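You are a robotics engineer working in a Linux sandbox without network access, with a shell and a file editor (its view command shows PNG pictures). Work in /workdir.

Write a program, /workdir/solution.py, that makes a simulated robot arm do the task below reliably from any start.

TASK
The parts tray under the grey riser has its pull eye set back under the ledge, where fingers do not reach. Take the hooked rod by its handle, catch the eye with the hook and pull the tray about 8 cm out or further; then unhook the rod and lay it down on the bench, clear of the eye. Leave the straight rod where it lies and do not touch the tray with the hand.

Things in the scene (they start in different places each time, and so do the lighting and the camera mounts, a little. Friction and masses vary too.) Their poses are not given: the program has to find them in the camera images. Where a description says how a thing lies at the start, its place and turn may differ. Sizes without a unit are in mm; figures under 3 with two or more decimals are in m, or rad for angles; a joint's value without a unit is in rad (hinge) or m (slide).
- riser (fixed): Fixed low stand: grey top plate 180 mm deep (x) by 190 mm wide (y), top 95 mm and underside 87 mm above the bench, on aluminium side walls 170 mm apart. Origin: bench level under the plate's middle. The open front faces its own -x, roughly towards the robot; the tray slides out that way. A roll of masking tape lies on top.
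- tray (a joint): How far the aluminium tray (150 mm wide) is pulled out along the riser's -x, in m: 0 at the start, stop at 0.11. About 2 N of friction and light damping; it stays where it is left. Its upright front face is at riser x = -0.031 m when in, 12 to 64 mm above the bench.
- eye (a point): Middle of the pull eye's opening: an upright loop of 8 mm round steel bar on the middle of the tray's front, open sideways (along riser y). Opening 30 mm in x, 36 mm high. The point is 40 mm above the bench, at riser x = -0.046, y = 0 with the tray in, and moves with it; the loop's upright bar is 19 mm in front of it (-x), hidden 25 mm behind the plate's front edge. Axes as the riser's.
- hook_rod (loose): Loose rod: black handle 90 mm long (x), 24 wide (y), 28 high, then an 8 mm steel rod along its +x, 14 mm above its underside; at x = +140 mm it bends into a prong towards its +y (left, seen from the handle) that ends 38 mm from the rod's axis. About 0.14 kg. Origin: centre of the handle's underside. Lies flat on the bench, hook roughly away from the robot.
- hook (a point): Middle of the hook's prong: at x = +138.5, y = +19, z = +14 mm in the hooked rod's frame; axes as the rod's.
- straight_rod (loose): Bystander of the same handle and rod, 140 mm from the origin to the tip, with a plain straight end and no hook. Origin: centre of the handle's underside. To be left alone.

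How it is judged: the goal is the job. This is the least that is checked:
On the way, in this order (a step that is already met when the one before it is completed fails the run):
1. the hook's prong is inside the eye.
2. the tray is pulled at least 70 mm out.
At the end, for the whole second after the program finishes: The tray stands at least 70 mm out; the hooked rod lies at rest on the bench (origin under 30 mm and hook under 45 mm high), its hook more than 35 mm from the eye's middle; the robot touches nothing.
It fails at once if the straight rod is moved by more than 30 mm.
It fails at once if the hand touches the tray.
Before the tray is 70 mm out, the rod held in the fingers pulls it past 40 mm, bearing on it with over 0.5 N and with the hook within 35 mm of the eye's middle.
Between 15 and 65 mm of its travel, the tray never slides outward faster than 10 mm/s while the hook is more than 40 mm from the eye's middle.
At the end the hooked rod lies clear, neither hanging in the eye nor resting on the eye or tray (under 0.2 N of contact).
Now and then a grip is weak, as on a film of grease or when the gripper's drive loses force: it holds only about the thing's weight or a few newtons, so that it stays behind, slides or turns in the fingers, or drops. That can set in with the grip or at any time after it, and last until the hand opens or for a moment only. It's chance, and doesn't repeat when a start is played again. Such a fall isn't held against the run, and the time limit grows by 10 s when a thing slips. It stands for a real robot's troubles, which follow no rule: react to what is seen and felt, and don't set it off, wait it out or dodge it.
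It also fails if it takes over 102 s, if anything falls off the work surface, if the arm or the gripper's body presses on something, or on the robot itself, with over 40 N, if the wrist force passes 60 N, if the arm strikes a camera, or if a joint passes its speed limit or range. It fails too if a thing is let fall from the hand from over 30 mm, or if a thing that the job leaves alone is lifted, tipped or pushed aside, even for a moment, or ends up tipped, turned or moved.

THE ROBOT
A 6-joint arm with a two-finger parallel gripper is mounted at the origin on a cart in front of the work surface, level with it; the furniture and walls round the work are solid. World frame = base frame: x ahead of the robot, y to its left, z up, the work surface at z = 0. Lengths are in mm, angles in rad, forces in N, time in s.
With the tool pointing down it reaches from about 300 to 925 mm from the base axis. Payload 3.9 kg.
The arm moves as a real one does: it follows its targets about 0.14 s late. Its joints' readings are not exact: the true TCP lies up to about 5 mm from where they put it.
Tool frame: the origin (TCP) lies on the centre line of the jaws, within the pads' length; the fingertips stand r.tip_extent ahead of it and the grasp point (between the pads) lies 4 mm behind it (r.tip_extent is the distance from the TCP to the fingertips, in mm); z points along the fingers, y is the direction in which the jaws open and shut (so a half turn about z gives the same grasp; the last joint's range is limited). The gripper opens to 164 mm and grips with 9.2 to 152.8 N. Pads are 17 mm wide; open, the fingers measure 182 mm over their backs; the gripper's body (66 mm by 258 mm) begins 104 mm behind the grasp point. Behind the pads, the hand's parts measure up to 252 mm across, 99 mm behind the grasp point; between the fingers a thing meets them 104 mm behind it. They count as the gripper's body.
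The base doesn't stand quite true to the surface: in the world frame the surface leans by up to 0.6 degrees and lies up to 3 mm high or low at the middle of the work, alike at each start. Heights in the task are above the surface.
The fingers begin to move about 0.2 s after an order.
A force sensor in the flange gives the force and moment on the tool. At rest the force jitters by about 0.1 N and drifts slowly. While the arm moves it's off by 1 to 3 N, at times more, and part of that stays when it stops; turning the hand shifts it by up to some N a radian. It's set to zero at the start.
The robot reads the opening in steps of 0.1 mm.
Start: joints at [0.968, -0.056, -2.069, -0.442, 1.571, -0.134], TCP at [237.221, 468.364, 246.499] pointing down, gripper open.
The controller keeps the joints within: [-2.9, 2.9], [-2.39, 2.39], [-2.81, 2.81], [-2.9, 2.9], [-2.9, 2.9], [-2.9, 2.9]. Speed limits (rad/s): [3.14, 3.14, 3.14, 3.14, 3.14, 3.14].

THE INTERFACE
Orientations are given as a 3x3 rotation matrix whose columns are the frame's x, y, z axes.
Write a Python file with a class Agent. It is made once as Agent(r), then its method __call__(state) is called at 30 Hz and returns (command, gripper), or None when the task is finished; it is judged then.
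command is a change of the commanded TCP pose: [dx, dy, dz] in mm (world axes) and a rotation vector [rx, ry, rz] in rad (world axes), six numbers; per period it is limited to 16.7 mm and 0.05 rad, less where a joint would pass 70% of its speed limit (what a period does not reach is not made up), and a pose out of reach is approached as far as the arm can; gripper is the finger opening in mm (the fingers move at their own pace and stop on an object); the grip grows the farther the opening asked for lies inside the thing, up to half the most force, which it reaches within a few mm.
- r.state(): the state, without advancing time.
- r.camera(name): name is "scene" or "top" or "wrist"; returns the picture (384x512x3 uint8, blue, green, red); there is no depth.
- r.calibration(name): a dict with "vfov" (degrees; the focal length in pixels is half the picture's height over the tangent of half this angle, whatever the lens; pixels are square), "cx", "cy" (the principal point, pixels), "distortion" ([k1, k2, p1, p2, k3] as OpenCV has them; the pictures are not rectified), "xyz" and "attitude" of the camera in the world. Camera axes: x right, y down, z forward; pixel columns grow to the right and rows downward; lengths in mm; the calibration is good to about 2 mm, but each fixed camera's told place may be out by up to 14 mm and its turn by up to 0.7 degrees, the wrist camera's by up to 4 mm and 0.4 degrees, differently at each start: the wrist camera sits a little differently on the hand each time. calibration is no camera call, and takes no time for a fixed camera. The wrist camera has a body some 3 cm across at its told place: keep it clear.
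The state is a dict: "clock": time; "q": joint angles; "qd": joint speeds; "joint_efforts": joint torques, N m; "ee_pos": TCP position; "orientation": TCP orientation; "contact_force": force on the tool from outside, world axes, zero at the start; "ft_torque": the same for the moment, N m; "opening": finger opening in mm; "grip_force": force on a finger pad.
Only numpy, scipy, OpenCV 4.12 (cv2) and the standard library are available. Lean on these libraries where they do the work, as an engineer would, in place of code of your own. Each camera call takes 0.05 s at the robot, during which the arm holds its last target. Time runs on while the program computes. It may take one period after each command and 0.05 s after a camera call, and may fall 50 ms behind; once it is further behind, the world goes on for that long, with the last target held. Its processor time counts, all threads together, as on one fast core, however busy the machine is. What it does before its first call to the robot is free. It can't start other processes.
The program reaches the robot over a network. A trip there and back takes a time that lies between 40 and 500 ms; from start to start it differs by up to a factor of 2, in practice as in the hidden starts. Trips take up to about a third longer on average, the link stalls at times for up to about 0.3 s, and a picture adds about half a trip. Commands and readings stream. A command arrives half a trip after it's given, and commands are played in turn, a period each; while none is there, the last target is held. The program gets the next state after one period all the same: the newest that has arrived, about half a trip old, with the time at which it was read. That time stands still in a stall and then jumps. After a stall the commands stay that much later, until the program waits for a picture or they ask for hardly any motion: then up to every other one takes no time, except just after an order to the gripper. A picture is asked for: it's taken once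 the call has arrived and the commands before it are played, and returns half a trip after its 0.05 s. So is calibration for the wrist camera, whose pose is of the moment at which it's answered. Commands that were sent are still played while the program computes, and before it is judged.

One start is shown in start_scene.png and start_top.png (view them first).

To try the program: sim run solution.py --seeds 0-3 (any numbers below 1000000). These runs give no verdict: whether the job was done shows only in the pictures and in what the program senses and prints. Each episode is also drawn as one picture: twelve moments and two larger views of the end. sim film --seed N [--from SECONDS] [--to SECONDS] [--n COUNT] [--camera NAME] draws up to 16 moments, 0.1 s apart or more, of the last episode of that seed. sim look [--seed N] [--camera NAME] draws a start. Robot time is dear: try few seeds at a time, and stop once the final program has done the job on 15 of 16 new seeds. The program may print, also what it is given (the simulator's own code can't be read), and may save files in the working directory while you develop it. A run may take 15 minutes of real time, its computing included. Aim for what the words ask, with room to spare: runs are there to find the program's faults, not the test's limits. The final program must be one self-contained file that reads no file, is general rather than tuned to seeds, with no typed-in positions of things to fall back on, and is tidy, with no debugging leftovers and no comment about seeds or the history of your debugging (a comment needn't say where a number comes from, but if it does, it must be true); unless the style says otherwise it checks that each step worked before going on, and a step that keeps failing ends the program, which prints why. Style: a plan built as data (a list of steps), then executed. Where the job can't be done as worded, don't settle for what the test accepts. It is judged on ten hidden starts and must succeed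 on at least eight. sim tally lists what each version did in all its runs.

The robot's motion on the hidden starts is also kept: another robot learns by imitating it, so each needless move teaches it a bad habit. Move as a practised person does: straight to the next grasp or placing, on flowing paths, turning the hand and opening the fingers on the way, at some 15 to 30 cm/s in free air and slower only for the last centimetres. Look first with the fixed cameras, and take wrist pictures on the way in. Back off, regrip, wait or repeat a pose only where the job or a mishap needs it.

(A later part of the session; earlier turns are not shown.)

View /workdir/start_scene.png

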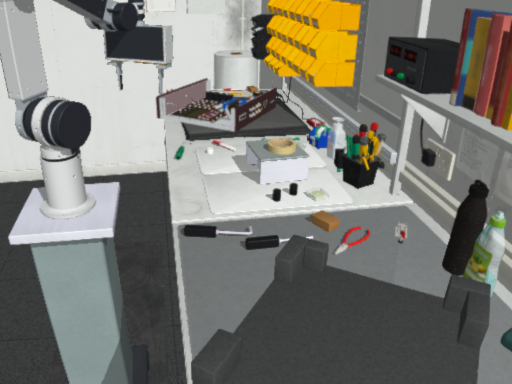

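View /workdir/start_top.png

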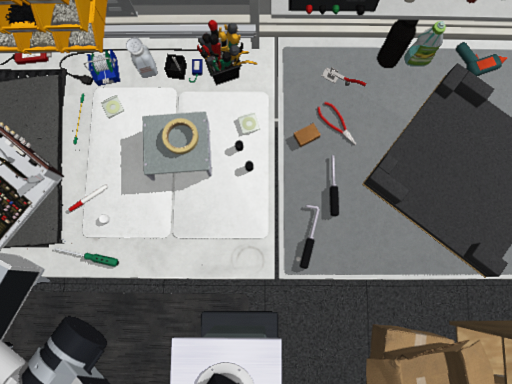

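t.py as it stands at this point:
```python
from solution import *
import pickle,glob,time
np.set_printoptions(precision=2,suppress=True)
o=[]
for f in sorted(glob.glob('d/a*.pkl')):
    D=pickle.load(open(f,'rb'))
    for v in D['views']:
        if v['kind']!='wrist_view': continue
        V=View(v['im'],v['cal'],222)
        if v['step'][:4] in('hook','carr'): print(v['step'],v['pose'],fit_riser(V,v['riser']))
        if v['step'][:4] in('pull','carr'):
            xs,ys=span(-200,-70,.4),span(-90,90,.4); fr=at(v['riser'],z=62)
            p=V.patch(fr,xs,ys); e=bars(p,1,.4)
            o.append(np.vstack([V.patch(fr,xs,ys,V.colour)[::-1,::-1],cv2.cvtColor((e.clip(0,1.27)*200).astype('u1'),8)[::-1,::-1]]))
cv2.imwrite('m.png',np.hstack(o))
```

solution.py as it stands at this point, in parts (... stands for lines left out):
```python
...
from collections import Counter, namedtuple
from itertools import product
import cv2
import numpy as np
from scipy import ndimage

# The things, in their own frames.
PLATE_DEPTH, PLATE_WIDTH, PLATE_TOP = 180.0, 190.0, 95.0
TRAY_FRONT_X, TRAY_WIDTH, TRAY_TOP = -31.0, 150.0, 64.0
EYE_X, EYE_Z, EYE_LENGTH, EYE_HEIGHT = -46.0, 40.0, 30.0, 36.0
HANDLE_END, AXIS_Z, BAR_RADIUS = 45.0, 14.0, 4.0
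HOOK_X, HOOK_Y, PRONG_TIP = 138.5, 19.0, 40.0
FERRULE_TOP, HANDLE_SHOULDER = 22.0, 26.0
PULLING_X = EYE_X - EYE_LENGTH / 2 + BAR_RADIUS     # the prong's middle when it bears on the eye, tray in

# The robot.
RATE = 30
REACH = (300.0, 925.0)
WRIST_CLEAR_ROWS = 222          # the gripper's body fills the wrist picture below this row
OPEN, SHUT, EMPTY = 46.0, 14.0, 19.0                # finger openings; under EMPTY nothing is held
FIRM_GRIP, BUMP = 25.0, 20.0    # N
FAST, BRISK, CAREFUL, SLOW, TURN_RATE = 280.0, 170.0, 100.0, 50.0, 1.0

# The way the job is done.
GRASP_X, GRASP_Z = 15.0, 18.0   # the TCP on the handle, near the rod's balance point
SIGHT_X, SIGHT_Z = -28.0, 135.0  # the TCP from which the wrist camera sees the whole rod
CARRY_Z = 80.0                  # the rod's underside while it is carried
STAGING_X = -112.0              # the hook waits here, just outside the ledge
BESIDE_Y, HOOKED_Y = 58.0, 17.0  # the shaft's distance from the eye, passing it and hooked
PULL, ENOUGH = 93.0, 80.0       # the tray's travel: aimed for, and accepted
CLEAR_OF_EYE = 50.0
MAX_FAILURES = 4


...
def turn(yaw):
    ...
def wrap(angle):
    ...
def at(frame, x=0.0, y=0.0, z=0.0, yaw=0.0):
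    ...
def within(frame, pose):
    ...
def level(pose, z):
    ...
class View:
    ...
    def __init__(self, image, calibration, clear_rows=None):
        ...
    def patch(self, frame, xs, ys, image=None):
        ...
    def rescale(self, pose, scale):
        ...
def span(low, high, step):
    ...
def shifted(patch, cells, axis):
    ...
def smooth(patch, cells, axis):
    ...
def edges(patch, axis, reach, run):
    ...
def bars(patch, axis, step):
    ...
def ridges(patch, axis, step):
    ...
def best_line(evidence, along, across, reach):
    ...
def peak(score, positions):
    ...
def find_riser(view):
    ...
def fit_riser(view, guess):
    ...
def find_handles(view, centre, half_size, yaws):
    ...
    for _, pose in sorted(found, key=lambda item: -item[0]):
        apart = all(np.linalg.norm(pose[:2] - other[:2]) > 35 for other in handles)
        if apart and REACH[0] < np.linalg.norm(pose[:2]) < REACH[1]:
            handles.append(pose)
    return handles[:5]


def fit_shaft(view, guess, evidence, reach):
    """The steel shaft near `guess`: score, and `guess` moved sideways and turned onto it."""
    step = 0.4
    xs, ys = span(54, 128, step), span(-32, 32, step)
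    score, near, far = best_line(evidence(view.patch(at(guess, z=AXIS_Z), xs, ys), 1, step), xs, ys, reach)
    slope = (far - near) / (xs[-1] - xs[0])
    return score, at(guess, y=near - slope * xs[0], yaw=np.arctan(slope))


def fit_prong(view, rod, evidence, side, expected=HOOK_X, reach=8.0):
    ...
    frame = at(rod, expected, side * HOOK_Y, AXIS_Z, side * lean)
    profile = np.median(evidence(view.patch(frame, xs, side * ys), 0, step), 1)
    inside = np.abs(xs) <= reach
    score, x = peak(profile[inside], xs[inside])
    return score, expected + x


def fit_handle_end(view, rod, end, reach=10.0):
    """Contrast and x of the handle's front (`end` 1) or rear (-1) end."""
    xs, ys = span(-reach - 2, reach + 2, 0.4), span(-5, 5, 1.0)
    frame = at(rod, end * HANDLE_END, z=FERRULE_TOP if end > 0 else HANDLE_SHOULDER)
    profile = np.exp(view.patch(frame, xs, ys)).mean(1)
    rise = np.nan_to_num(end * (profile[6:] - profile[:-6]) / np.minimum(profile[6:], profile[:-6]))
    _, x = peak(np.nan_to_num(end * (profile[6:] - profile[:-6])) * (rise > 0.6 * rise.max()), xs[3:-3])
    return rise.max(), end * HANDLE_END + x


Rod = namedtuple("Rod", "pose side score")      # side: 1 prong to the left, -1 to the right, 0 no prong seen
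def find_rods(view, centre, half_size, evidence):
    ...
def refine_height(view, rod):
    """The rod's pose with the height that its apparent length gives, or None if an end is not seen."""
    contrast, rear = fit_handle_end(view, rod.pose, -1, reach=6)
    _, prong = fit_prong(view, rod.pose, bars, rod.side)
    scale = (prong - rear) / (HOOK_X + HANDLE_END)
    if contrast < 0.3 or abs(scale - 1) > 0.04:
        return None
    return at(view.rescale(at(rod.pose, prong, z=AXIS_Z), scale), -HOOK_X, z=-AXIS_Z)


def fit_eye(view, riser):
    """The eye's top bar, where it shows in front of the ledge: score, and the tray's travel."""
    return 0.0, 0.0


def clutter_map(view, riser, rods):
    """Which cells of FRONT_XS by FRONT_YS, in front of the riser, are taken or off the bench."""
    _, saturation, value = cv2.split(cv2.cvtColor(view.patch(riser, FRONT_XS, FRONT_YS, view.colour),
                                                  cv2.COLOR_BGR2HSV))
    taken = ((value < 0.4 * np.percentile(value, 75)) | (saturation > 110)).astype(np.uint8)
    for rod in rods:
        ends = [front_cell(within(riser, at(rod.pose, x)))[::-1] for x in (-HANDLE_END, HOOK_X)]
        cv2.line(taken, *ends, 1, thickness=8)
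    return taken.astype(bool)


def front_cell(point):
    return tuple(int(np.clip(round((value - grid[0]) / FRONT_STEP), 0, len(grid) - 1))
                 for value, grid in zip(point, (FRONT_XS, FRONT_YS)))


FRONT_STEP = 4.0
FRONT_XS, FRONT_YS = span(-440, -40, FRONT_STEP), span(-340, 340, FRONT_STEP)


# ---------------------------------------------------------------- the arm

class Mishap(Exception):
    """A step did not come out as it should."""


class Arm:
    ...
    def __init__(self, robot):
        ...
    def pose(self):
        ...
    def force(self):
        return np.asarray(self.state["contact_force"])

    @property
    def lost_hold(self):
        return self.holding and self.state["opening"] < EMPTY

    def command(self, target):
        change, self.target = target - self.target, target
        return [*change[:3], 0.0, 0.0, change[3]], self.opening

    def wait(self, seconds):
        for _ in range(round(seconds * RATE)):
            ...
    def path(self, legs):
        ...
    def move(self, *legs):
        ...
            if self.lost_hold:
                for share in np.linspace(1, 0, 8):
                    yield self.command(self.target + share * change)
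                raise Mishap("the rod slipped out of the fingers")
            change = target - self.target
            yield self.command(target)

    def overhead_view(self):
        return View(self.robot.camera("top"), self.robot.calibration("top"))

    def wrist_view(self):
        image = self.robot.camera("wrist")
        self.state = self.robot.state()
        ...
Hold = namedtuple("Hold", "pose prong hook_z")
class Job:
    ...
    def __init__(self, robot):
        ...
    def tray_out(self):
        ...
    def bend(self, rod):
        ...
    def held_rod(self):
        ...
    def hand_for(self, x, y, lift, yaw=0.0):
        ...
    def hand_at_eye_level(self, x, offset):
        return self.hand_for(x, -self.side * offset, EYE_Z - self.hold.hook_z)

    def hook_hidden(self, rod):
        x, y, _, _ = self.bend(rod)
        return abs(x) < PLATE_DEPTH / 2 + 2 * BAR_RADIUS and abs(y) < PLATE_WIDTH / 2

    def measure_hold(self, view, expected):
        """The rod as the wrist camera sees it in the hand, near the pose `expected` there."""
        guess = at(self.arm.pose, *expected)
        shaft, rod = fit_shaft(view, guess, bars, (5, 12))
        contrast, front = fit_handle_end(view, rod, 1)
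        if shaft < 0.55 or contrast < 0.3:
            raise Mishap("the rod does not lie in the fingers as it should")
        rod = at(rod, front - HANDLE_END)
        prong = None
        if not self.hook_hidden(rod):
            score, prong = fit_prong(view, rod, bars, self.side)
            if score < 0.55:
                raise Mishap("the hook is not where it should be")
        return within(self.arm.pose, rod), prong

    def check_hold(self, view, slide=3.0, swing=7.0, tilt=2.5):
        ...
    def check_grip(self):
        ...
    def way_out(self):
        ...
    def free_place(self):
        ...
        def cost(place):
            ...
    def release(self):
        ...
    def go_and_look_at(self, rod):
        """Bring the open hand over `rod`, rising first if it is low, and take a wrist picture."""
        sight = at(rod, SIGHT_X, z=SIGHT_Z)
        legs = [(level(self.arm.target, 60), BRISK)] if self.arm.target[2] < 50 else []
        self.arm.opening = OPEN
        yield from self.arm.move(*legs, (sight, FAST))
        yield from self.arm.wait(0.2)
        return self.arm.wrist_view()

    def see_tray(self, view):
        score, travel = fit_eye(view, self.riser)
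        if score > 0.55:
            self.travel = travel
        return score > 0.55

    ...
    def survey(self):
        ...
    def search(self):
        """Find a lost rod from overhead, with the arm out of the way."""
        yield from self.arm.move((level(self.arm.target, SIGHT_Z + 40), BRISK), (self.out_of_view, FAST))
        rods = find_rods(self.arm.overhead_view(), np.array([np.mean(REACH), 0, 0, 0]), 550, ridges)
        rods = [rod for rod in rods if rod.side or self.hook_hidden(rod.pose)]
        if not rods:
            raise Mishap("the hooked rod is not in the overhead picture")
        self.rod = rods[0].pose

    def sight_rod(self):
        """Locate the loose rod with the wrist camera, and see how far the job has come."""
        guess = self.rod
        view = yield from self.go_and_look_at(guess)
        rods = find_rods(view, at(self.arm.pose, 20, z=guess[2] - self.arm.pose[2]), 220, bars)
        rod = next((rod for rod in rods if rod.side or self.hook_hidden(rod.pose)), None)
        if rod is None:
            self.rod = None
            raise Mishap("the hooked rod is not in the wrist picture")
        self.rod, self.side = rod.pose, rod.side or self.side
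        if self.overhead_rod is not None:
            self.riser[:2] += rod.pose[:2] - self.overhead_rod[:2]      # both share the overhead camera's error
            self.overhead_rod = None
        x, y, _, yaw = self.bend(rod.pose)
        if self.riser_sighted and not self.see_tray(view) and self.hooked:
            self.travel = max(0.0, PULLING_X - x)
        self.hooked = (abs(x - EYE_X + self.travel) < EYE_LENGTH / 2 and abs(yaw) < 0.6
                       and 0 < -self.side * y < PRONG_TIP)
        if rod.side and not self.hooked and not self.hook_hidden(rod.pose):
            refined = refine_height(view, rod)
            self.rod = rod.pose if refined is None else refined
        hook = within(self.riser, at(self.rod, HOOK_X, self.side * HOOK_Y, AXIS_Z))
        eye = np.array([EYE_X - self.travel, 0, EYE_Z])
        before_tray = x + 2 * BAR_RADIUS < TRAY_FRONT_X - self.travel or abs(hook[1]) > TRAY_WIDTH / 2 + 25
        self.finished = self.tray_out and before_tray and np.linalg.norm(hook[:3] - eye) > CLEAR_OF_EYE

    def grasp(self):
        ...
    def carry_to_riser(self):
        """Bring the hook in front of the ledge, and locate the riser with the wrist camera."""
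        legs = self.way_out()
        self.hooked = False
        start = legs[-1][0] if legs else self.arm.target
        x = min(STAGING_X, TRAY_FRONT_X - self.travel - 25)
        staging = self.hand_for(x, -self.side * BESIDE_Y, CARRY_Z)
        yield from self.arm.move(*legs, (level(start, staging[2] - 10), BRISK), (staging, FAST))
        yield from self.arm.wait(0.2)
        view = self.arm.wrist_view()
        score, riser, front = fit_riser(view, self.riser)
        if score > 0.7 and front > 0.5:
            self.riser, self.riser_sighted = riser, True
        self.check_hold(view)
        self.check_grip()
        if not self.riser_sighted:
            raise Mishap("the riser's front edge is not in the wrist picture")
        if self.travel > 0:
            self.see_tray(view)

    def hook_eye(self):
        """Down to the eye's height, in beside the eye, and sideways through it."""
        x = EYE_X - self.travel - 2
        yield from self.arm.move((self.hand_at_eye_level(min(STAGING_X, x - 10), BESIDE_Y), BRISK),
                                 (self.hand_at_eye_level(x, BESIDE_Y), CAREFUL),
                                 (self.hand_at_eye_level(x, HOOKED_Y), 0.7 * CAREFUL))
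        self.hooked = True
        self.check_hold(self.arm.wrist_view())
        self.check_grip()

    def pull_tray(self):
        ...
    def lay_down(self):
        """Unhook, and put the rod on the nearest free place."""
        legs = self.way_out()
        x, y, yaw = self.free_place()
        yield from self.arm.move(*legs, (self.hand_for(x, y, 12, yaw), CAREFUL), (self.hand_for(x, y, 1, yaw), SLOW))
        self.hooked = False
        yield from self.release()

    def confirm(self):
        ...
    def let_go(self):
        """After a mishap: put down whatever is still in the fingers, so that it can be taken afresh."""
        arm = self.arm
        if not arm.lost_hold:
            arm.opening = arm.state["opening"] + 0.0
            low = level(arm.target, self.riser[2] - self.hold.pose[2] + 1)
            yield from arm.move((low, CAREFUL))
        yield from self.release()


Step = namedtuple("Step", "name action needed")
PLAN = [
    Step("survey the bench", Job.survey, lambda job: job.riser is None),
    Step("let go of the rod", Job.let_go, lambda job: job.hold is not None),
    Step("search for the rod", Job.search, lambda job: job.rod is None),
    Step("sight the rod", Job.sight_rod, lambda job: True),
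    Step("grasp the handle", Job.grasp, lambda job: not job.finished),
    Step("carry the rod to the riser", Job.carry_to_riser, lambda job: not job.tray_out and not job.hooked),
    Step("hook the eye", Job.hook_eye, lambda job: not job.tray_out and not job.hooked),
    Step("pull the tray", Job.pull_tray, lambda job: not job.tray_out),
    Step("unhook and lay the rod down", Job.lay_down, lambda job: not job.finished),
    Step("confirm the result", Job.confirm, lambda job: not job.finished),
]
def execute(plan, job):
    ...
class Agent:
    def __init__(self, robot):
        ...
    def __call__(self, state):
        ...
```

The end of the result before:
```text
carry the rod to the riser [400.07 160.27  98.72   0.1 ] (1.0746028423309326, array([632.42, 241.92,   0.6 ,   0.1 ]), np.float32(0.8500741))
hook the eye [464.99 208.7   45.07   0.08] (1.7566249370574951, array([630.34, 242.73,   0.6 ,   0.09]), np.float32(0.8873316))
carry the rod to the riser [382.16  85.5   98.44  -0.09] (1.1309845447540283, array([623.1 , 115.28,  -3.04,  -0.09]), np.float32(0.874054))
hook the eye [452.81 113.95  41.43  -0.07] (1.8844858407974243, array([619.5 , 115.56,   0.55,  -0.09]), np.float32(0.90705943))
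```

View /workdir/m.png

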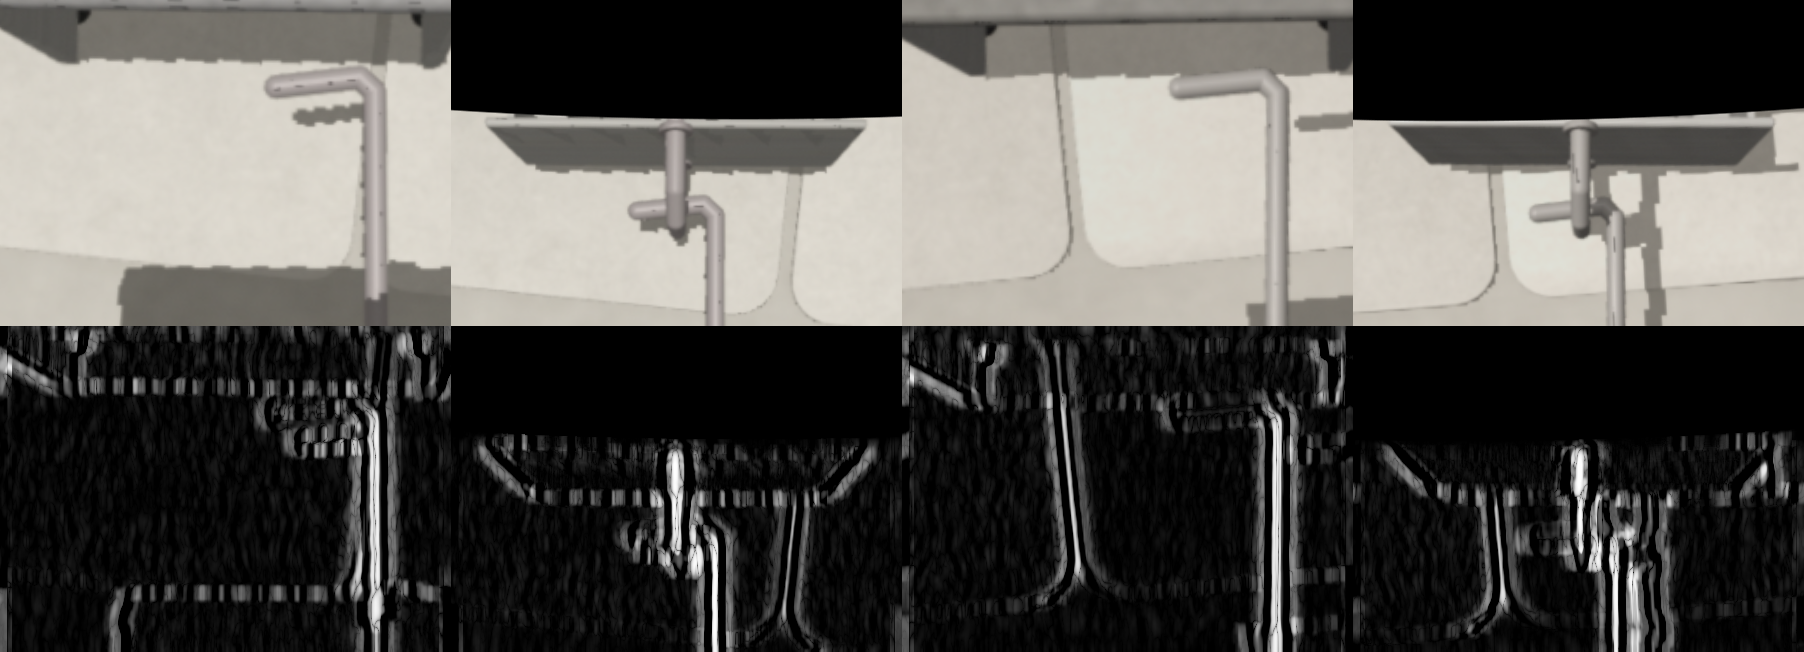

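```bash
cd /workdir; cat > t.py <<'E'
from solution import *
import pickle,glob,time
np.set_printoptions(precision=2,suppress=True)
O=[]
for f in sorted(glob.glob('d/a*.pkl')):
    D=pickle.load(open(f,'rb')); o=[]
    W=[v for v in D['views'] if v['kind']=='wrist_view']
    for k,v in enumerate(W):
        V=View(v['im'],v['cal'],222)
        if k==3: continue
        if k in(0,5):
            r=find_rods(V,at(v['pose'],20,z=-v['pose'][2]),220,bars)[0]; rod=refine_height(V,r)
        else: rod=at(v['pose'],*W[2]['hold'][0])
        J=V.patch(at(rod,z=14),span(-55,155,.3),span(-30,55,.3),V.colour)[::-1,::-1].copy()
        for x in (138.5,45,-45): J[int((155-x)/.3),::4]=(0,0,255)
        J[::4,int(55/.3)]=(0,0,255); o.append(J)
    O.append(np.hstack(o))
cv2.imwrite('m.png',np.vstack(O))
E
python3 t.py
```

View /workdir/m.png

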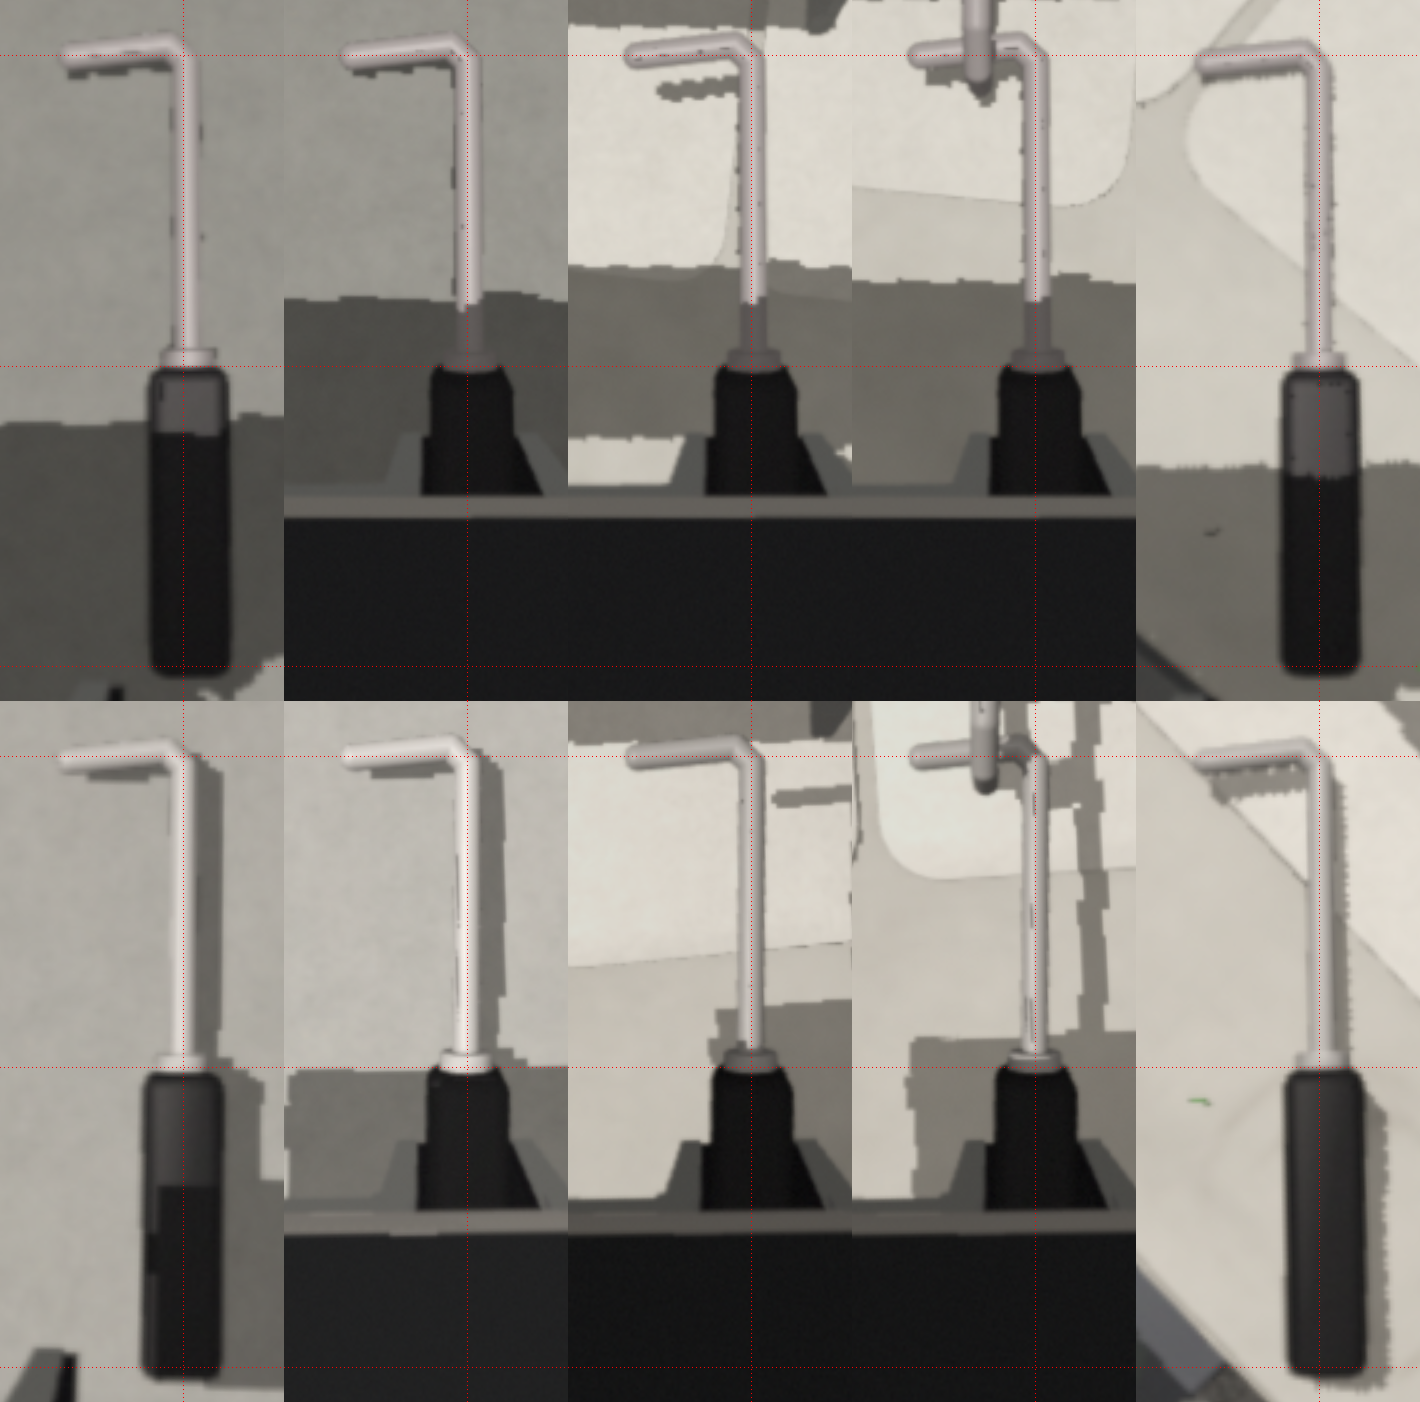

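```bash
cd /workdir; cat > t.py <<'E'
from solution import *
import pickle,glob,time
np.set_printoptions(precision=2,suppress=True)
img=np.full((900,1800,3),255,'u1'); col=[(0,0,255),(0,160,0),(255,0,0),(0,0,0)]
S=[]
for f in sorted(glob.glob('d/a*.pkl')):
    D=pickle.load(open(f,'rb')); W=[v for v in D['views'] if v['kind']=='wrist_view']
    S.append([(View(W[k]['im'],W[k]['cal'],222),at(W[k]['pose'],*W[2]['hold'][0])) for k in (1,2,4)])
for f in sorted(glob.glob('d/q*.pkl')):
    D=pickle.load(open(f,'rb')); L=[]
    for i in (3,4,7,8):
        n,im,c,st=D['views'][i]; V=View(im,c,222); H=np.r_[st['ee_pos'],np.arctan2(st['orientation'][1,0],st['orientation'][0,0])]
        if i==3: h=within(H,fit_shaft(V,at(H,-25,0,-19.6),bars,(5,12))[1])
        L.append((V,at(H,*h)))
    S.append(L)
for a,L in enumerate(S):
    for b,(V,rod) in enumerate(L):
        xs=span(-12,12,.2); p=np.exp(np.median(V.patch(at(rod,138.5,19,14,.1),xs,span(-9,15,.4)),1))-20
        P=np.c_[(a%2)*900+450+xs*35,(a//2)*450+480-p*1.8]
        cv2.polylines(img,[P.astype('i4')],False,col[b],2)
        print(a,b,fit_prong(V,rod,bars,1))
    for x in range(-12,13,2): cv2.line(img,((a%2)*900+450+x*35,(a//2)*450),((a%2)*900+450+x*35,(a//2)*450+440),(200,200,200) if x else (90,90,90))
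cv2.imwrite('m.png',img)
E
python3 t.py
```

View /workdir/m.png

```text
0 0 (np.float32(1.1869837), np.float64(138.5432412589618))
0 1 (np.float32(1.2418526), np.float64(139.9689073191745))
0 2 (np.float32(1.1292624), np.float64(140.48884481862765))
1 0 (np.float32(1.0787417), np.float64(139.43764413795827))
1 1 (np.float32(1.2362155), np.float64(139.45805108566245))
1 2 (np.float32(1.2546728), np.float64(139.67615786373298))
2 0 (np.float32(1.0463023), np.float64(139.8820258064503))
2 1 (np.float32(1.1596653), np.float64(139.86293474165606))
2 2 (np.float32(1.202615), np.float64(139.98245722742877))
2 3 (np.float32(1.0963123), np.float64(140.00598909294303))
3 0 (np.float32(1.1577009), np.float64(140.5845417229061))
3 1 (np.float32(1.0478975), np.float64(140.92250070006133))
3 2 (np.float32(1.153941), np.float64(141.59062548972784))
3 3 (np.float32(1.1877203), np.float64(141.5189915625068))
```

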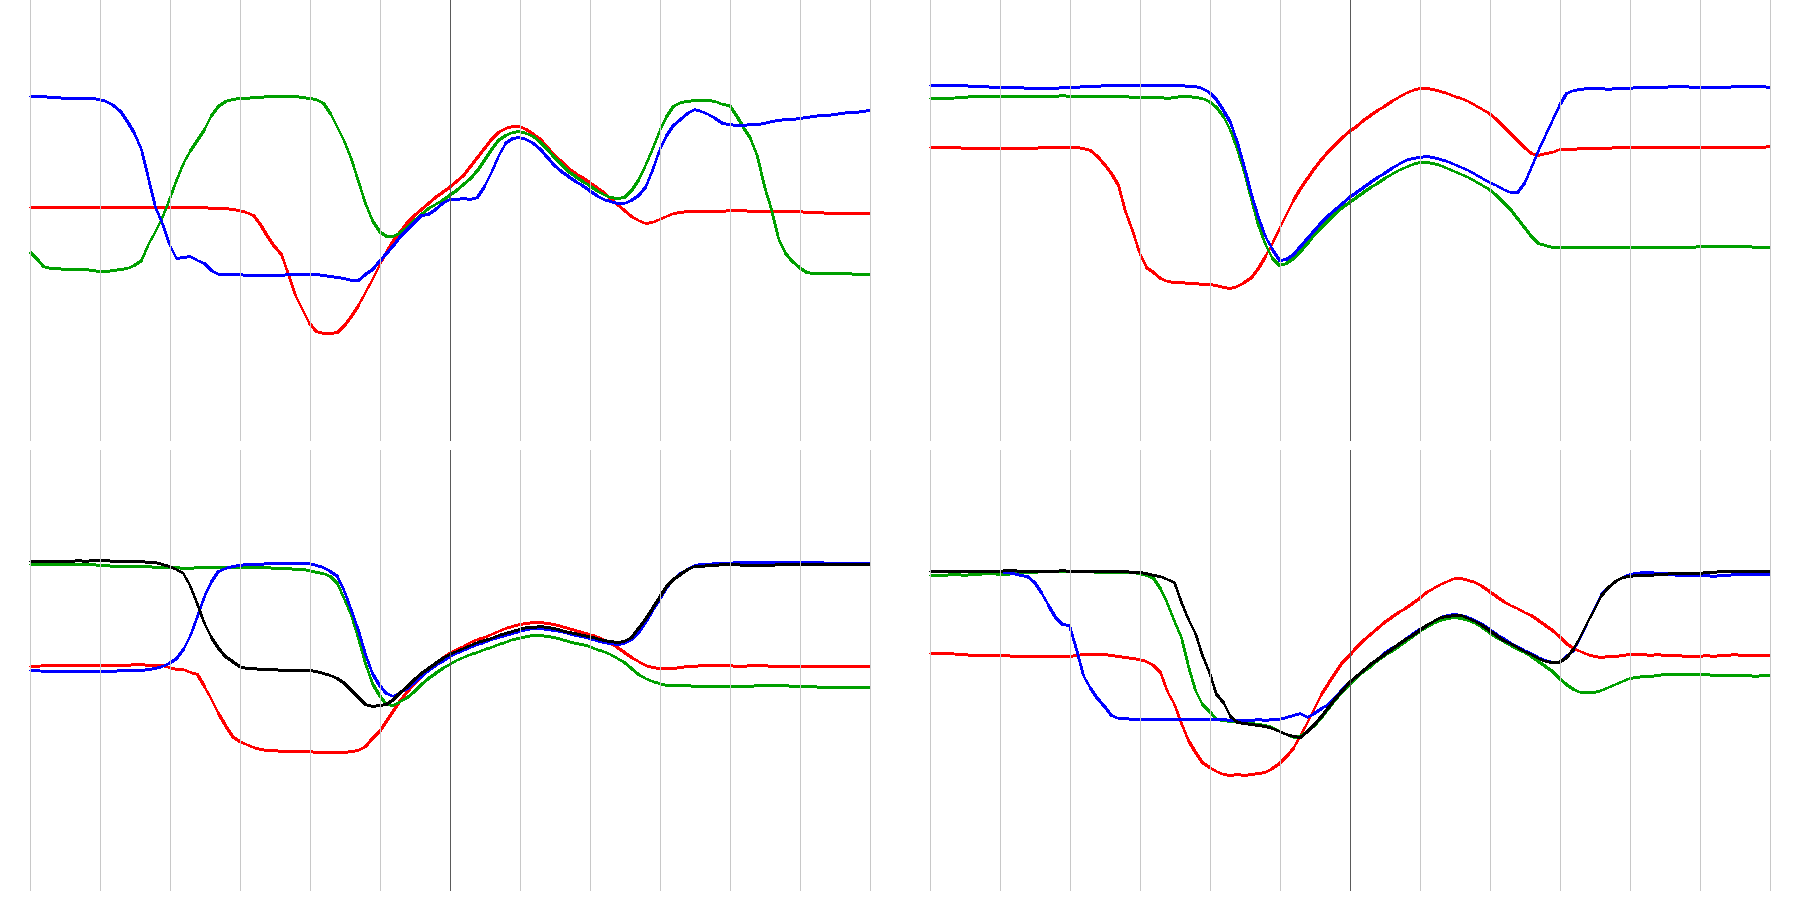

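```bash
cd /workdir; python3 - <<'E'
s=open('solution.py').read()
def rep(a,b):
    global s
    assert s.count(a)==1,(s.count(a),a); s=s.replace(a,b)
def between(a,b,new):
    global s
    i=s.index(a); j=s.index(b,i); s=s[:i]+new+s[j:]
between('def fit_shaft','def fit_handle_end','''def fit_shaft(view, guess, evidence, reach, visible_to=128.0):
    """The steel shaft near `guess`: score, and `guess` moved sideways and turned onto it."""
    step = 0.4
    xs, ys = span(54, visible_to, step), span(-32, 32, step)
    score, near, far = best_line(evidence(view.patch(at(guess, z=AXIS_Z), xs, ys), 1, step), xs, ys, reach)
    slope = (far - near) / (xs[-1] - xs[0])
    return score, at(guess, y=near - slope * xs[0], yaw=np.arctan(slope))


def fit_prong(view, rod, evidence, side):
    """The prong on the left (`side` 1) or right (-1) of the shaft: score, and x of its bright crown."""
    step, lean = 0.4, 0.1
    xs, ys = span(-22, 22, step), side * span(-9, 15, step)
    patch = view.patch(at(rod, HOOK_X, side * HOOK_Y, AXIS_Z, side * lean), xs, ys)
    near = np.abs(xs) < 10
    score, middle = peak(np.median(evidence(patch, 0, step), 1)[near], xs[near])
    profile = ndimage.gaussian_filter1d(np.median(np.nan_to_num(patch), 1), 0.6 / step)
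    crown = np.abs(xs - middle) < 2.5
    return score, HOOK_X + peak(profile[crown] - profile[crown].min(), xs[crown])[1]


''')
rep("(prong - rear) / (HOOK_X + HANDLE_END)","(prong - rear) / (CROWN_X + HANDLE_END)")
rep("scale), -HOOK_X, z=-AXIS_Z)","scale), -CROWN_X, z=-AXIS_Z)")
rep("FERRULE_TOP, HANDLE_SHOULDER = 22.0, 26.0","CROWN_X, FERRULE_TOP, HANDLE_SHOULDER = 140.0, 22.0, 26.0      # features that the wrist camera measures")
between('def fit_eye','def clutter_map','''def fit_eye(view, riser):
    """The near end of the eye's top bar, where it shows in front of the ledge: score, and the tray's travel."""
    step, height = 0.4, EYE_Z + EYE_HEIGHT / 2 + BAR_RADIUS
    near_end = EYE_X - EYE_LENGTH / 2 - 2 * BAR_RADIUS
    xs, ys = span(near_end - 140, -PLATE_DEPTH / 2, step), span(-14, 14, step)
    bar = bars(view.patch(at(riser, z=height), xs, ys), 1, step)[:, np.abs(ys) < 4].clip(0, 1)
    bar = smooth(bar, 16 / step, 0)
    score = (shifted(bar, 8 / step, 0) - shifted(bar, -8 / step, 0)).max(1)
    possible = (xs > near_end - 115) & (xs < xs[-1] - 8)
    score, x = peak(score[possible], xs[possible])
    return score, near_end - x


''')
rep('''FRONT_STEP = 4.0
FRONT_XS, FRONT_YS = span(-440, -40, FRONT_STEP), span(-340, 340, FRONT_STEP)


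''','')
rep('''def clutter_map''','''FRONT_STEP = 4.0
FRONT_XS, FRONT_YS = span(-440, -40, FRONT_STEP), span(-340, 340, FRONT_STEP)


def clutter_map''')
rep('''        shaft, rod = fit_shaft(view, guess, bars, (5, 12))
''','''        under_ledge = self.bend(guess)[0] + PLATE_DEPTH / 2 if self.hook_hidden(guess) else 0.0
        shaft, rod = fit_shaft(view, guess, bars, (5, 12), np.clip(HOOK_X - 10 - under_ledge, 80, 128))
''')
rep("tilt=2.5","tilt=1.8"); rep("tilt=4.0","tilt=3.0")
rep("CARRY_Z = 80.0                  # the rod's underside while it is carried","LIFT_Z, STAGING_Z = 55.0, 90.0  # the rod's underside: lifted off, and arriving at the riser")
rep("STAGING_X = -112.0 ","STAGING_X = -110.0 ")
rep("REACH = (300.0, 925.0)","REACH = (300.0, 925.0)\nBASE_BERTH = 370.0              # long moves curve round the base at this distance or more")
rep('''    def overhead_view(self):''','''    def round_base(self, start, end):
        """Fast legs from `start` to `end`, bowed outwards where the straight line comes close to the base."""
        poses = np.linspace(start, end, 9)[1:]
        berth = min(BASE_BERTH, np.linalg.norm(start[:2]), np.linalg.norm(end[:2]))
        poses[:, :2] *= np.maximum(1, berth / np.linalg.norm(poses[:, :2], axis=1, keepdims=True))
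        return [(pose, FAST) for pose in poses]

    def overhead_view(self):''')
between("        sight = at(rod, SIGHT_X","        yield from self.arm.wait(0.2)",'''        risen = level(self.arm.target, max(self.arm.target[2], LIFT_Z))
        self.arm.opening = OPEN
        yield from self.arm.move((risen, BRISK), *self.arm.round_base(risen, at(rod, SIGHT_X, z=SIGHT_Z)))
''')
rep('''        yield from self.arm.move((level(self.arm.target, SIGHT_Z + 40), BRISK), (self.out_of_view, FAST))
''','''        risen = level(self.arm.target, max(self.arm.target[2], SIGHT_Z))
        yield from self.arm.move((risen, BRISK), *self.arm.round_base(risen, self.out_of_view))
''')
rep('''        if self.riser_sighted and not self.see_tray(view) and self.hooked:
''','''        if self.hooked and not self.see_tray(view):
''')
between("        staging = self.hand_for","    def hook_eye",'''        lifted = level(start, self.riser[2] + LIFT_Z - self.hold.pose[2])
        legs += [(lifted, BRISK), *self.arm.round_base(lifted, self.hand_for(x, -self.side * BESIDE_Y, STAGING_Z))]
        for _ in range(2):
            yield from self.arm.move(*legs)
            yield from self.arm.wait(0.2)
            view = self.arm.wrist_view()
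            self.check_hold(view)
            self.check_grip()
            if self.see_riser(view) or self.riser_sighted:
                break
            legs = [(at(self.arm.target, z=60), BRISK)]
        else:
            raise Mishap("the riser's front edge is not in the wrist picture")
        if self.travel > 0:
            self.see_tray(view)

''')
rep('''    def see_tray(self, view):''','''    def see_riser(self, view):
        score, riser, front = fit_riser(view, self.riser)
        seen = score > 0.8 and front > 0.55
        if seen:
            self.riser, self.riser_sighted = riser, True
        return seen

    def see_tray(self, view):''')
rep('''        self.check_hold(self.arm.wrist_view())
        self.check_grip()
''','''        yield from self.arm.wait(0.1)
        view = self.arm.wrist_view()
        self.see_riser(view)
        self.check_hold(view)
        self.check_grip()
        if not self.in_eye(self.held_rod()):
            raise Mishap("the prong has missed the eye")
''')
rep('''        x, y, _, yaw = self.bend(rod.pose)
''','''        x = self.bend(rod.pose)[0]
''')
between("        self.hooked = (abs(x","        if rod.side and not","        self.hooked = self.in_eye(rod.pose)\n")
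rep('''    def measure_hold(self''','''    def in_eye(self, rod):
        x, y, _, yaw = self.bend(rod)
        return abs(x - EYE_X + self.travel) < EYE_LENGTH / 2 + 2 and 0 < -self.side * y < PRONG_TIP and abs(yaw) < 0.6

    def measure_hold(self''')
rep('''        x, y, yaw = self.free_place()
''','''        x, y, yaw = self.free_place()
        self.arm.ease_grip()
''')
rep("            arm.opening = arm.state[\"opening\"] + 0.0\n","            arm.ease_grip()\n")
rep('''    def command(self, target):''','''    def ease_grip(self):
        """Hold lightly, so that the rod gives way in the fingers when it meets the bench."""
        self.opening = self.state["opening"] - 0.3

    def command(self, target):''')
open('solution.py','w').write(s)
E
cat > t.py <<'E'
from solution import *
import pickle,glob,time
np.set_printoptions(precision=2,suppress=True)
for f in sorted(glob.glob('d/a*.pkl')):
    D=pickle.load(open(f,'rb')); W=[v for v in D['views'] if v['kind']=='wrist_view']
    for k,v in enumerate(W):
        V=View(v['im'],v['cal'],222)
        if k in(0,5): print(refine_height(V,find_rods(V,at(v['pose'],20,z=-v['pose'][2]),220,bars)[0]))
        if k in(1,2,4): print(k,fit_prong(V,at(v['pose'],*W[2]['hold'][0]),bars,1))
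        if k>1: print('   eye',k,fit_eye(V,v['riser']))
E
python3 t.py
cat > x2.py <<'E'
TAG='b'; TRACE=['find_rods','fit_riser','refine_height','fit_eye']
def lay(self):
    legs=self.way_out(); x,y,yaw=self.free_place(); print('place',x,y,yaw); self.arm.ease_grip()
    yield from self.arm.move(*legs,(self.hand_for(x,y,12,yaw),CAREFUL),(self.hand_for(x,y,3,yaw),SLOW))
    yield from self.arm.wait(.8)
    print('eased',self.arm.state['grip_force'],self.arm.state['opening'],self.arm.opening)
    f0=self.arm.force[2]; z0=self.hand_for(x,y,0,yaw)[2]; out=[]
    for k in range(130):
        yield self.arm.command(self.arm.target-[0,0,.09,0])
        if k%3==0: out.append((round(float(self.arm.pose[2]-z0),1),round(float(self.arm.force[2]-f0),1)))
        if self.arm.force[2]-f0>2: break
    for k in range(6):
        yield from self.arm.wait(.1); out.append((round(float(self.arm.pose[2]-z0),1),round(float(self.arm.force[2]-f0),1)))
    print('touch',out[-9:],'cmd',self.arm.target[2]-z0)
    self.hooked=False
    yield from self.release()
    yield from self.arm.wait(.5)
PLAN[8]=PLAN[8]._replace(action=lay)
E
cat solution.py x2.py devtail.py > dev.py; sim run dev.py --seeds 5-8
```

```text
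[ 520.87 -279.83    2.57    0.05]
1 (np.float32(1.1941427), np.float64(140.21184560470962))
2 (np.float32(1.2510304), np.float64(140.55151326808817))
   eye 2 (np.float32(0.37547976), np.float64(30.300200762506535))
   eye 3 (np.float32(0.80259496), np.float64(100.89073119486497))
4 (np.float32(1.1099541), np.float64(140.66206337302225))
   eye 4 (np.float32(0.81940496), np.float64(94.00395460275783))
[388.13  53.29  -1.6    0.69]
   eye 5 (np.float32(0.009674761), np.float64(114.3806534133667))
[ 393.87 -444.36    2.05   -0.  ]
1 (np.float32(1.0956745), np.float64(140.72517178661337))
2 (np.float32(1.2408437), np.float64(140.70979765264212))
   eye 2 (np.float32(0.17839982), np.float64(37.19737500287329))
   eye 3 (np.float32(0.8334603), np.float64(102.09099755835808))
4 (np.float32(1.2545916), np.float64(140.75617389399963))
   eye 4 (np.float32(0.8886293), np.float64(92.98707475709966))
[373.34 -57.71  -2.38   0.8 ]
   eye 5 (np.float32(0.0), np.float64(71.99999999999903))
seed 5: ran (29.97 s, 0.33 s of it while the program computed)
  peaks (forces smoothed over 0.04 s; joint_speed as a share of its limit): {'wrist_N': 22.11, 'joint_speed': 0.4}
  printed:
    0.2 > survey the bench
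        find_rods (([ 494.4  -227.61    0.     -0.45], 1, 0.74), ([ 535.3  -381.68    0.      0.12], 0, 0.03))
    0.2 > sight the rod
        find_rods (([ 501.62 -234.09    0.     -0.45], 1, 1.26))
        refine_height [ 502.05 -234.32   -0.42   -0.45]
    4.8 > grasp the handle
        hold ([-17.79  -0.83 -18.    -0.01], 140.22) hook [120.7   -1.82] grip 76 23.63
    7.1 > carry the rod to the riser
        hold ([-17.83  -0.81 -18.    -0.01], 142.50) hook [120.66  -1.93] grip 76 23.63
    9.6 s, carry the rod to the riser: the rod has moved in the fingers
    9.6 > let go of the rod
    11.2 > sight the rod
        find_rods (([449.33  51.26   0.    -0.04], 1, 1.26), ([417.27  54.29   0.     0.02], 0, 0.01))
        refine_height [449.83  51.2   -1.11  -0.04]
    12.9 > grasp the handle
        hold ([-17.59  -1.02 -18.    -0.01], 139.97) hook [120.9   -2.44] grip 76 23.63
    15.2 > carry the rod to the riser
        hold ([-17.61  -0.61 -18.    -0.01], 139.93) hook [120.87  -2.67] grip 76 23.63
        fit_riser (1.26, [696.27 107.29  -0.63  -0.01], 0.88)
    16.8 > hook the eye
        fit_riser (1.77, [693.78 107.1   -1.09  -0.02], 0.89)
        hold ([-17.61  -1.06 -18.    -0.01], None) hook [120.88  -2.27] grip 76 23.63
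    19.4 > pull the tray
        fit_eye (0.95, 90.58)
        hold ([-17.6   -0.77 -18.    -0.01], 140.09) hook [120.89  -2.66] grip 76 23.63
    21.6 > unhook and lay the rod down
    place -147.57983515292526 -85.0 0.0
    eased 23.82975608110428 23.907999999999998 23.33
    touch [(1.2, 0.1), (0.9, -0.0), (0.7, 2.3), (0.6, 6.4), (0.4, 12.5), (0.3, 18.4), (0.0, 17.9), (-0.1, 19.4), (-0.1, 20.7)] cmd -1.1399999999999935
    26.8 > confirm the result
        find_rods (([406.36  27.85  -1.09  -0.02], 1, 1.32), ([377.32  31.67  -1.09   0.03], 0, 0.02))
        refine_height [408.1   27.85  -0.49  -0.02]
    Done: the tray is 91 mm out and the rod lies clear.
seed 6: ran (27.27 s, 0.6 s of it while the program computed)
  peaks (forces smoothed over 0.04 s; joint_speed as a share of its limit): {'wrist_N': 11.03, 'joint_speed': 0.33}
  printed:
    0.1 > survey the bench
        find_rods (([ 434.84 -268.47    0.      0.22], 1, 0.80), ([ 492.25 -339.56    0.     -0.06], 0, 0.05))
    0.1 > sight the rod
        find_rods (([ 434.47 -268.38    0.      0.22], 1, 1.29), ([ 492.53 -341.68    0.     -0.06], 0, 0.10))
        refine_height [ 434.84 -268.07    5.54    0.22]
    4.7 > grasp the handle
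        hold ([-16.11  -0.2  -18.    -0.01], 139.89) hook [122.38  -1.67] grip 76 23.491
    6.8 > carry the rod to the riser
        hold ([-16.05  -1.03 -18.    -0.01], 139.95) hook [122.44  -2.61] grip 76 23.491
        fit_riser (1.14, [734.67 178.42   2.48   0.02], 0.87)
    9.5 > hook the eye
        fit_riser (1.74, [732.17 177.88   2.48   0.02], 0.88)
        hold ([-16.01  -0.28 -18.    -0.02], None) hook [122.47  -2.98] grip 76 23.491
    12.0 > pull the tray
        fit_eye (0.91, 90.63)
        hold ([-15.99  -0.46 -18.    -0.02], 131.80) hook [122.5   -2.54] grip 76 23.491
    14.2 s, pull the tray: the rod has moved in the fingers
    14.2 > let go of the rod
    15.1 > sight the rod
        find_rods (([447.03 156.12   2.48   0.03], 1, 1.20), ([381.3  375.36   2.48   1.36], 0, 0.11))
        fit_eye (0.85, 94.74)
    16.6 > grasp the handle
        hold ([-17.33  -1.02 -22.    -0.  ], 144.15) hook [121.17  -1.68] grip 76 23.351999999999997
    18.9 > unhook and lay the rod down
    place -151.74132096613286 -85.0 0.0
    eased 30.636228919029236 23.769 23.051999999999996
    touch [(0.8, 1.7), (0.5, 1.6), (0.1, 2.0), (-0.2, 2.4), (-0.5, 2.6), (-0.8, 2.6), (-1.0, 2.8), (-1.0, 2.7), (-1.0, 2.9)] cmd -1.499999999999993
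    24.3 > confirm the result
        find_rods (([447.13  88.44   2.48   0.02], 1, 1.21), ([408.19  90.15   2.48   0.07], 0, 0.02))
        refine_height None
    Done: the tray is 95 mm out and the rod lies clear.
seed 7: ran (34.79 s, 0.5 s of it while the program computed)
  peaks (forces smoothed over 0.04 s; joint_speed as a share of its limit): {'wrist_N': 48.12, 'joint_speed': 0.5}
  printed:
    0.2 > survey the bench
        find_rods (([ 533.87 -210.84    0.      0.  ], 1, 0.65), ([ 587.06 -453.1     0.     -2.24], 0, 0.11), ([ 519.58 -372.61    0.      0.06], 0, 0.05))
    0.2 > sight the rod
        find_rods (([ 531.06 -213.27    0.     -0.01], 1, 1.35))
        refine_height [ 531.13 -213.23    0.76   -0.01]
    4.9 > grasp the handle
        hold ([-16.65   0.66 -18.     0.01], 140.29) hook [121.84   1.41] grip 76 23.63
    7.3 > carry the rod to the riser
        hold ([-16.65   0.92 -18.    -0.  ], 140.79) hook [121.85   0.71] grip 76 23.63
        fit_riser (1.23, [631.02 164.45   0.    -0.03], 0.87)
    10.1 > hook the eye
        fit_riser (1.79, [629.52 164.5    0.    -0.03], 0.88)
        hold ([-16.64  -0.04 -18.     0.01], None) hook [121.85   1.87] grip 76 23.63
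    13.0 > pull the tray
        fit_eye (0.85, 70.77)
        hold ([-16.64   0.16 -18.     0.01], 140.80) hook [121.86   1.07] grip 76 23.63
    15.2 s, pull the tray: the tray did not come out
    15.2 > let go of the rod
    16.2 > sight the rod
        find_rods (([342.3  159.09   0.    -0.05], 1, 1.25), ([307.7 163.3   0.    0. ], 0, 0.23), ([378.38 173.93   0.    -0.03], 0, 0.19), ([379.21 377.91   0.     1.36], 0, 0.00))
        fit_eye (0.75, 79.01)
        refine_height [343.34 158.83  -5.95  -0.05]
    17.9 > grasp the handle
    20.3 s, grasp the handle: the grip is weak
    20.3 > let go of the rod
    21.1 > sight the rod
        find_rods (([346.33 159.64   0.    -0.07], 1, 1.18), ([379.01 377.83   0.     1.36], 0, 0.00))
        refine_height [349.49 159.63   5.28  -0.07]
    22.8 > grasp the handle
        hold ([-18.6    0.35 -18.     0.02], 142.87) hook [119.87   3.08] grip 76 23.351999999999997
    25.2 > carry the rod to the riser
        hold ([-18.36   0.47 -18.     0.02], 141.59) hook [120.11   3.65] grip 76 23.351999999999997
        fit_riser (0.75, [632.93 167.1   -7.09  -0.05], 0.69)
        fit_eye (0.84, 84.31)
    26.8 > unhook and lay the rod down
    place -141.3085083463643 -85.0 0.75
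    eased 29.792388081550598 23.769 23.051999999999996
    touch [(5.1, -0.3), (5.1, -0.0), (5.1, 0.1), (5.0, 4.1), (5.0, 6.6), (5.0, 12.7), (4.9, 10.4), (4.9, 17.9), (4.9, 19.0)] cmd 1.740000000000009
    31.5 > confirm the result
        find_rods (([383.33  -8.18   0.     0.69], 1, 1.42))
        refine_height [383.62  -8.1   -2.42   0.69]
    Done: the tray is 84 mm out and the rod lies clear.
seed 8: ran (25.59 s, 0.49 s of it while the program computed)
  peaks (forces smoothed over 0.04 s; joint_speed as a share of its limit): {'wrist_N': 4.72, 'joint_speed': 0.46}
  printed:
    0.2 > survey the bench
        find_rods (([ 425.28 -400.89    0.     -0.1 ], 1, 0.91), ([ 495.43 -265.34    0.     -0.07], 0, 0.10))
    0.2 > sight the rod
        find_rods (([ 425.3  -397.67    0.     -0.1 ], 1, 1.33), ([ 387.21 -397.98    0.     -0.13], 0, 0.08), ([ 497.39 -261.71    0.     -0.07], 0, 0.00))
        refine_height [ 425.46 -397.56    4.11   -0.1 ]
    5.6 > grasp the handle
        hold ([-16.66   1.7  -18.    -0.02], 139.81) hook [121.8   -1.71] grip 76 23.491
    7.9 > carry the rod to the riser
        hold ([-16.65   1.52 -18.    -0.02], 140.14) hook [121.83  -0.88] grip 76 23.491
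        fit_riser (1.20, [645.38 217.16   0.     0.17], 0.87)
    11.4 > hook the eye
        fit_riser (1.74, [642.86 216.99   0.46   0.16], 0.89)
        hold ([-16.68  -0.06 -18.     0.01], None) hook [121.82   0.82] grip 76 23.491
    14.1 > pull the tray
        fit_eye (0.88, 92.00)
        hold ([-16.68   0.99 -18.    -0.02], 139.93) hook [121.8   -1.78] grip 76 23.491
    16.4 > unhook and lay the rod down
    place -148.99626985798537 -85.0 0.15
    eased 29.01826322078705 23.907999999999998 23.191
    touch [(-0.7, 0.1), (-0.9, 0.5), (-1.2, 0.5), (-1.5, 2.7), (-1.7, 2.8), (-2.0, 2.8), (-2.3, 2.5), (-2.5, 2.5), (-2.6, 2.4)] cmd -3.119999999999987
    22.4 > confirm the result
        find_rods (([379.41  66.06   0.46   0.32], 1, 1.23), ([346.62  59.37   0.46   0.35], 0, 0.02))
        refine_height [379.84  66.11  -1.71   0.32]
    Done: the tray is 92 mm out and the rod lies clear.
seed 5 drawn, picture: /workdir/pics/film_11_5.png
seed 6 drawn, picture: /workdir/pics/film_11_6.png
seed 7 drawn, picture: /workdir/pics/film_11_7.png
seed 8 drawn, picture: /workdir/pics/film_11_8.png
4 run
```

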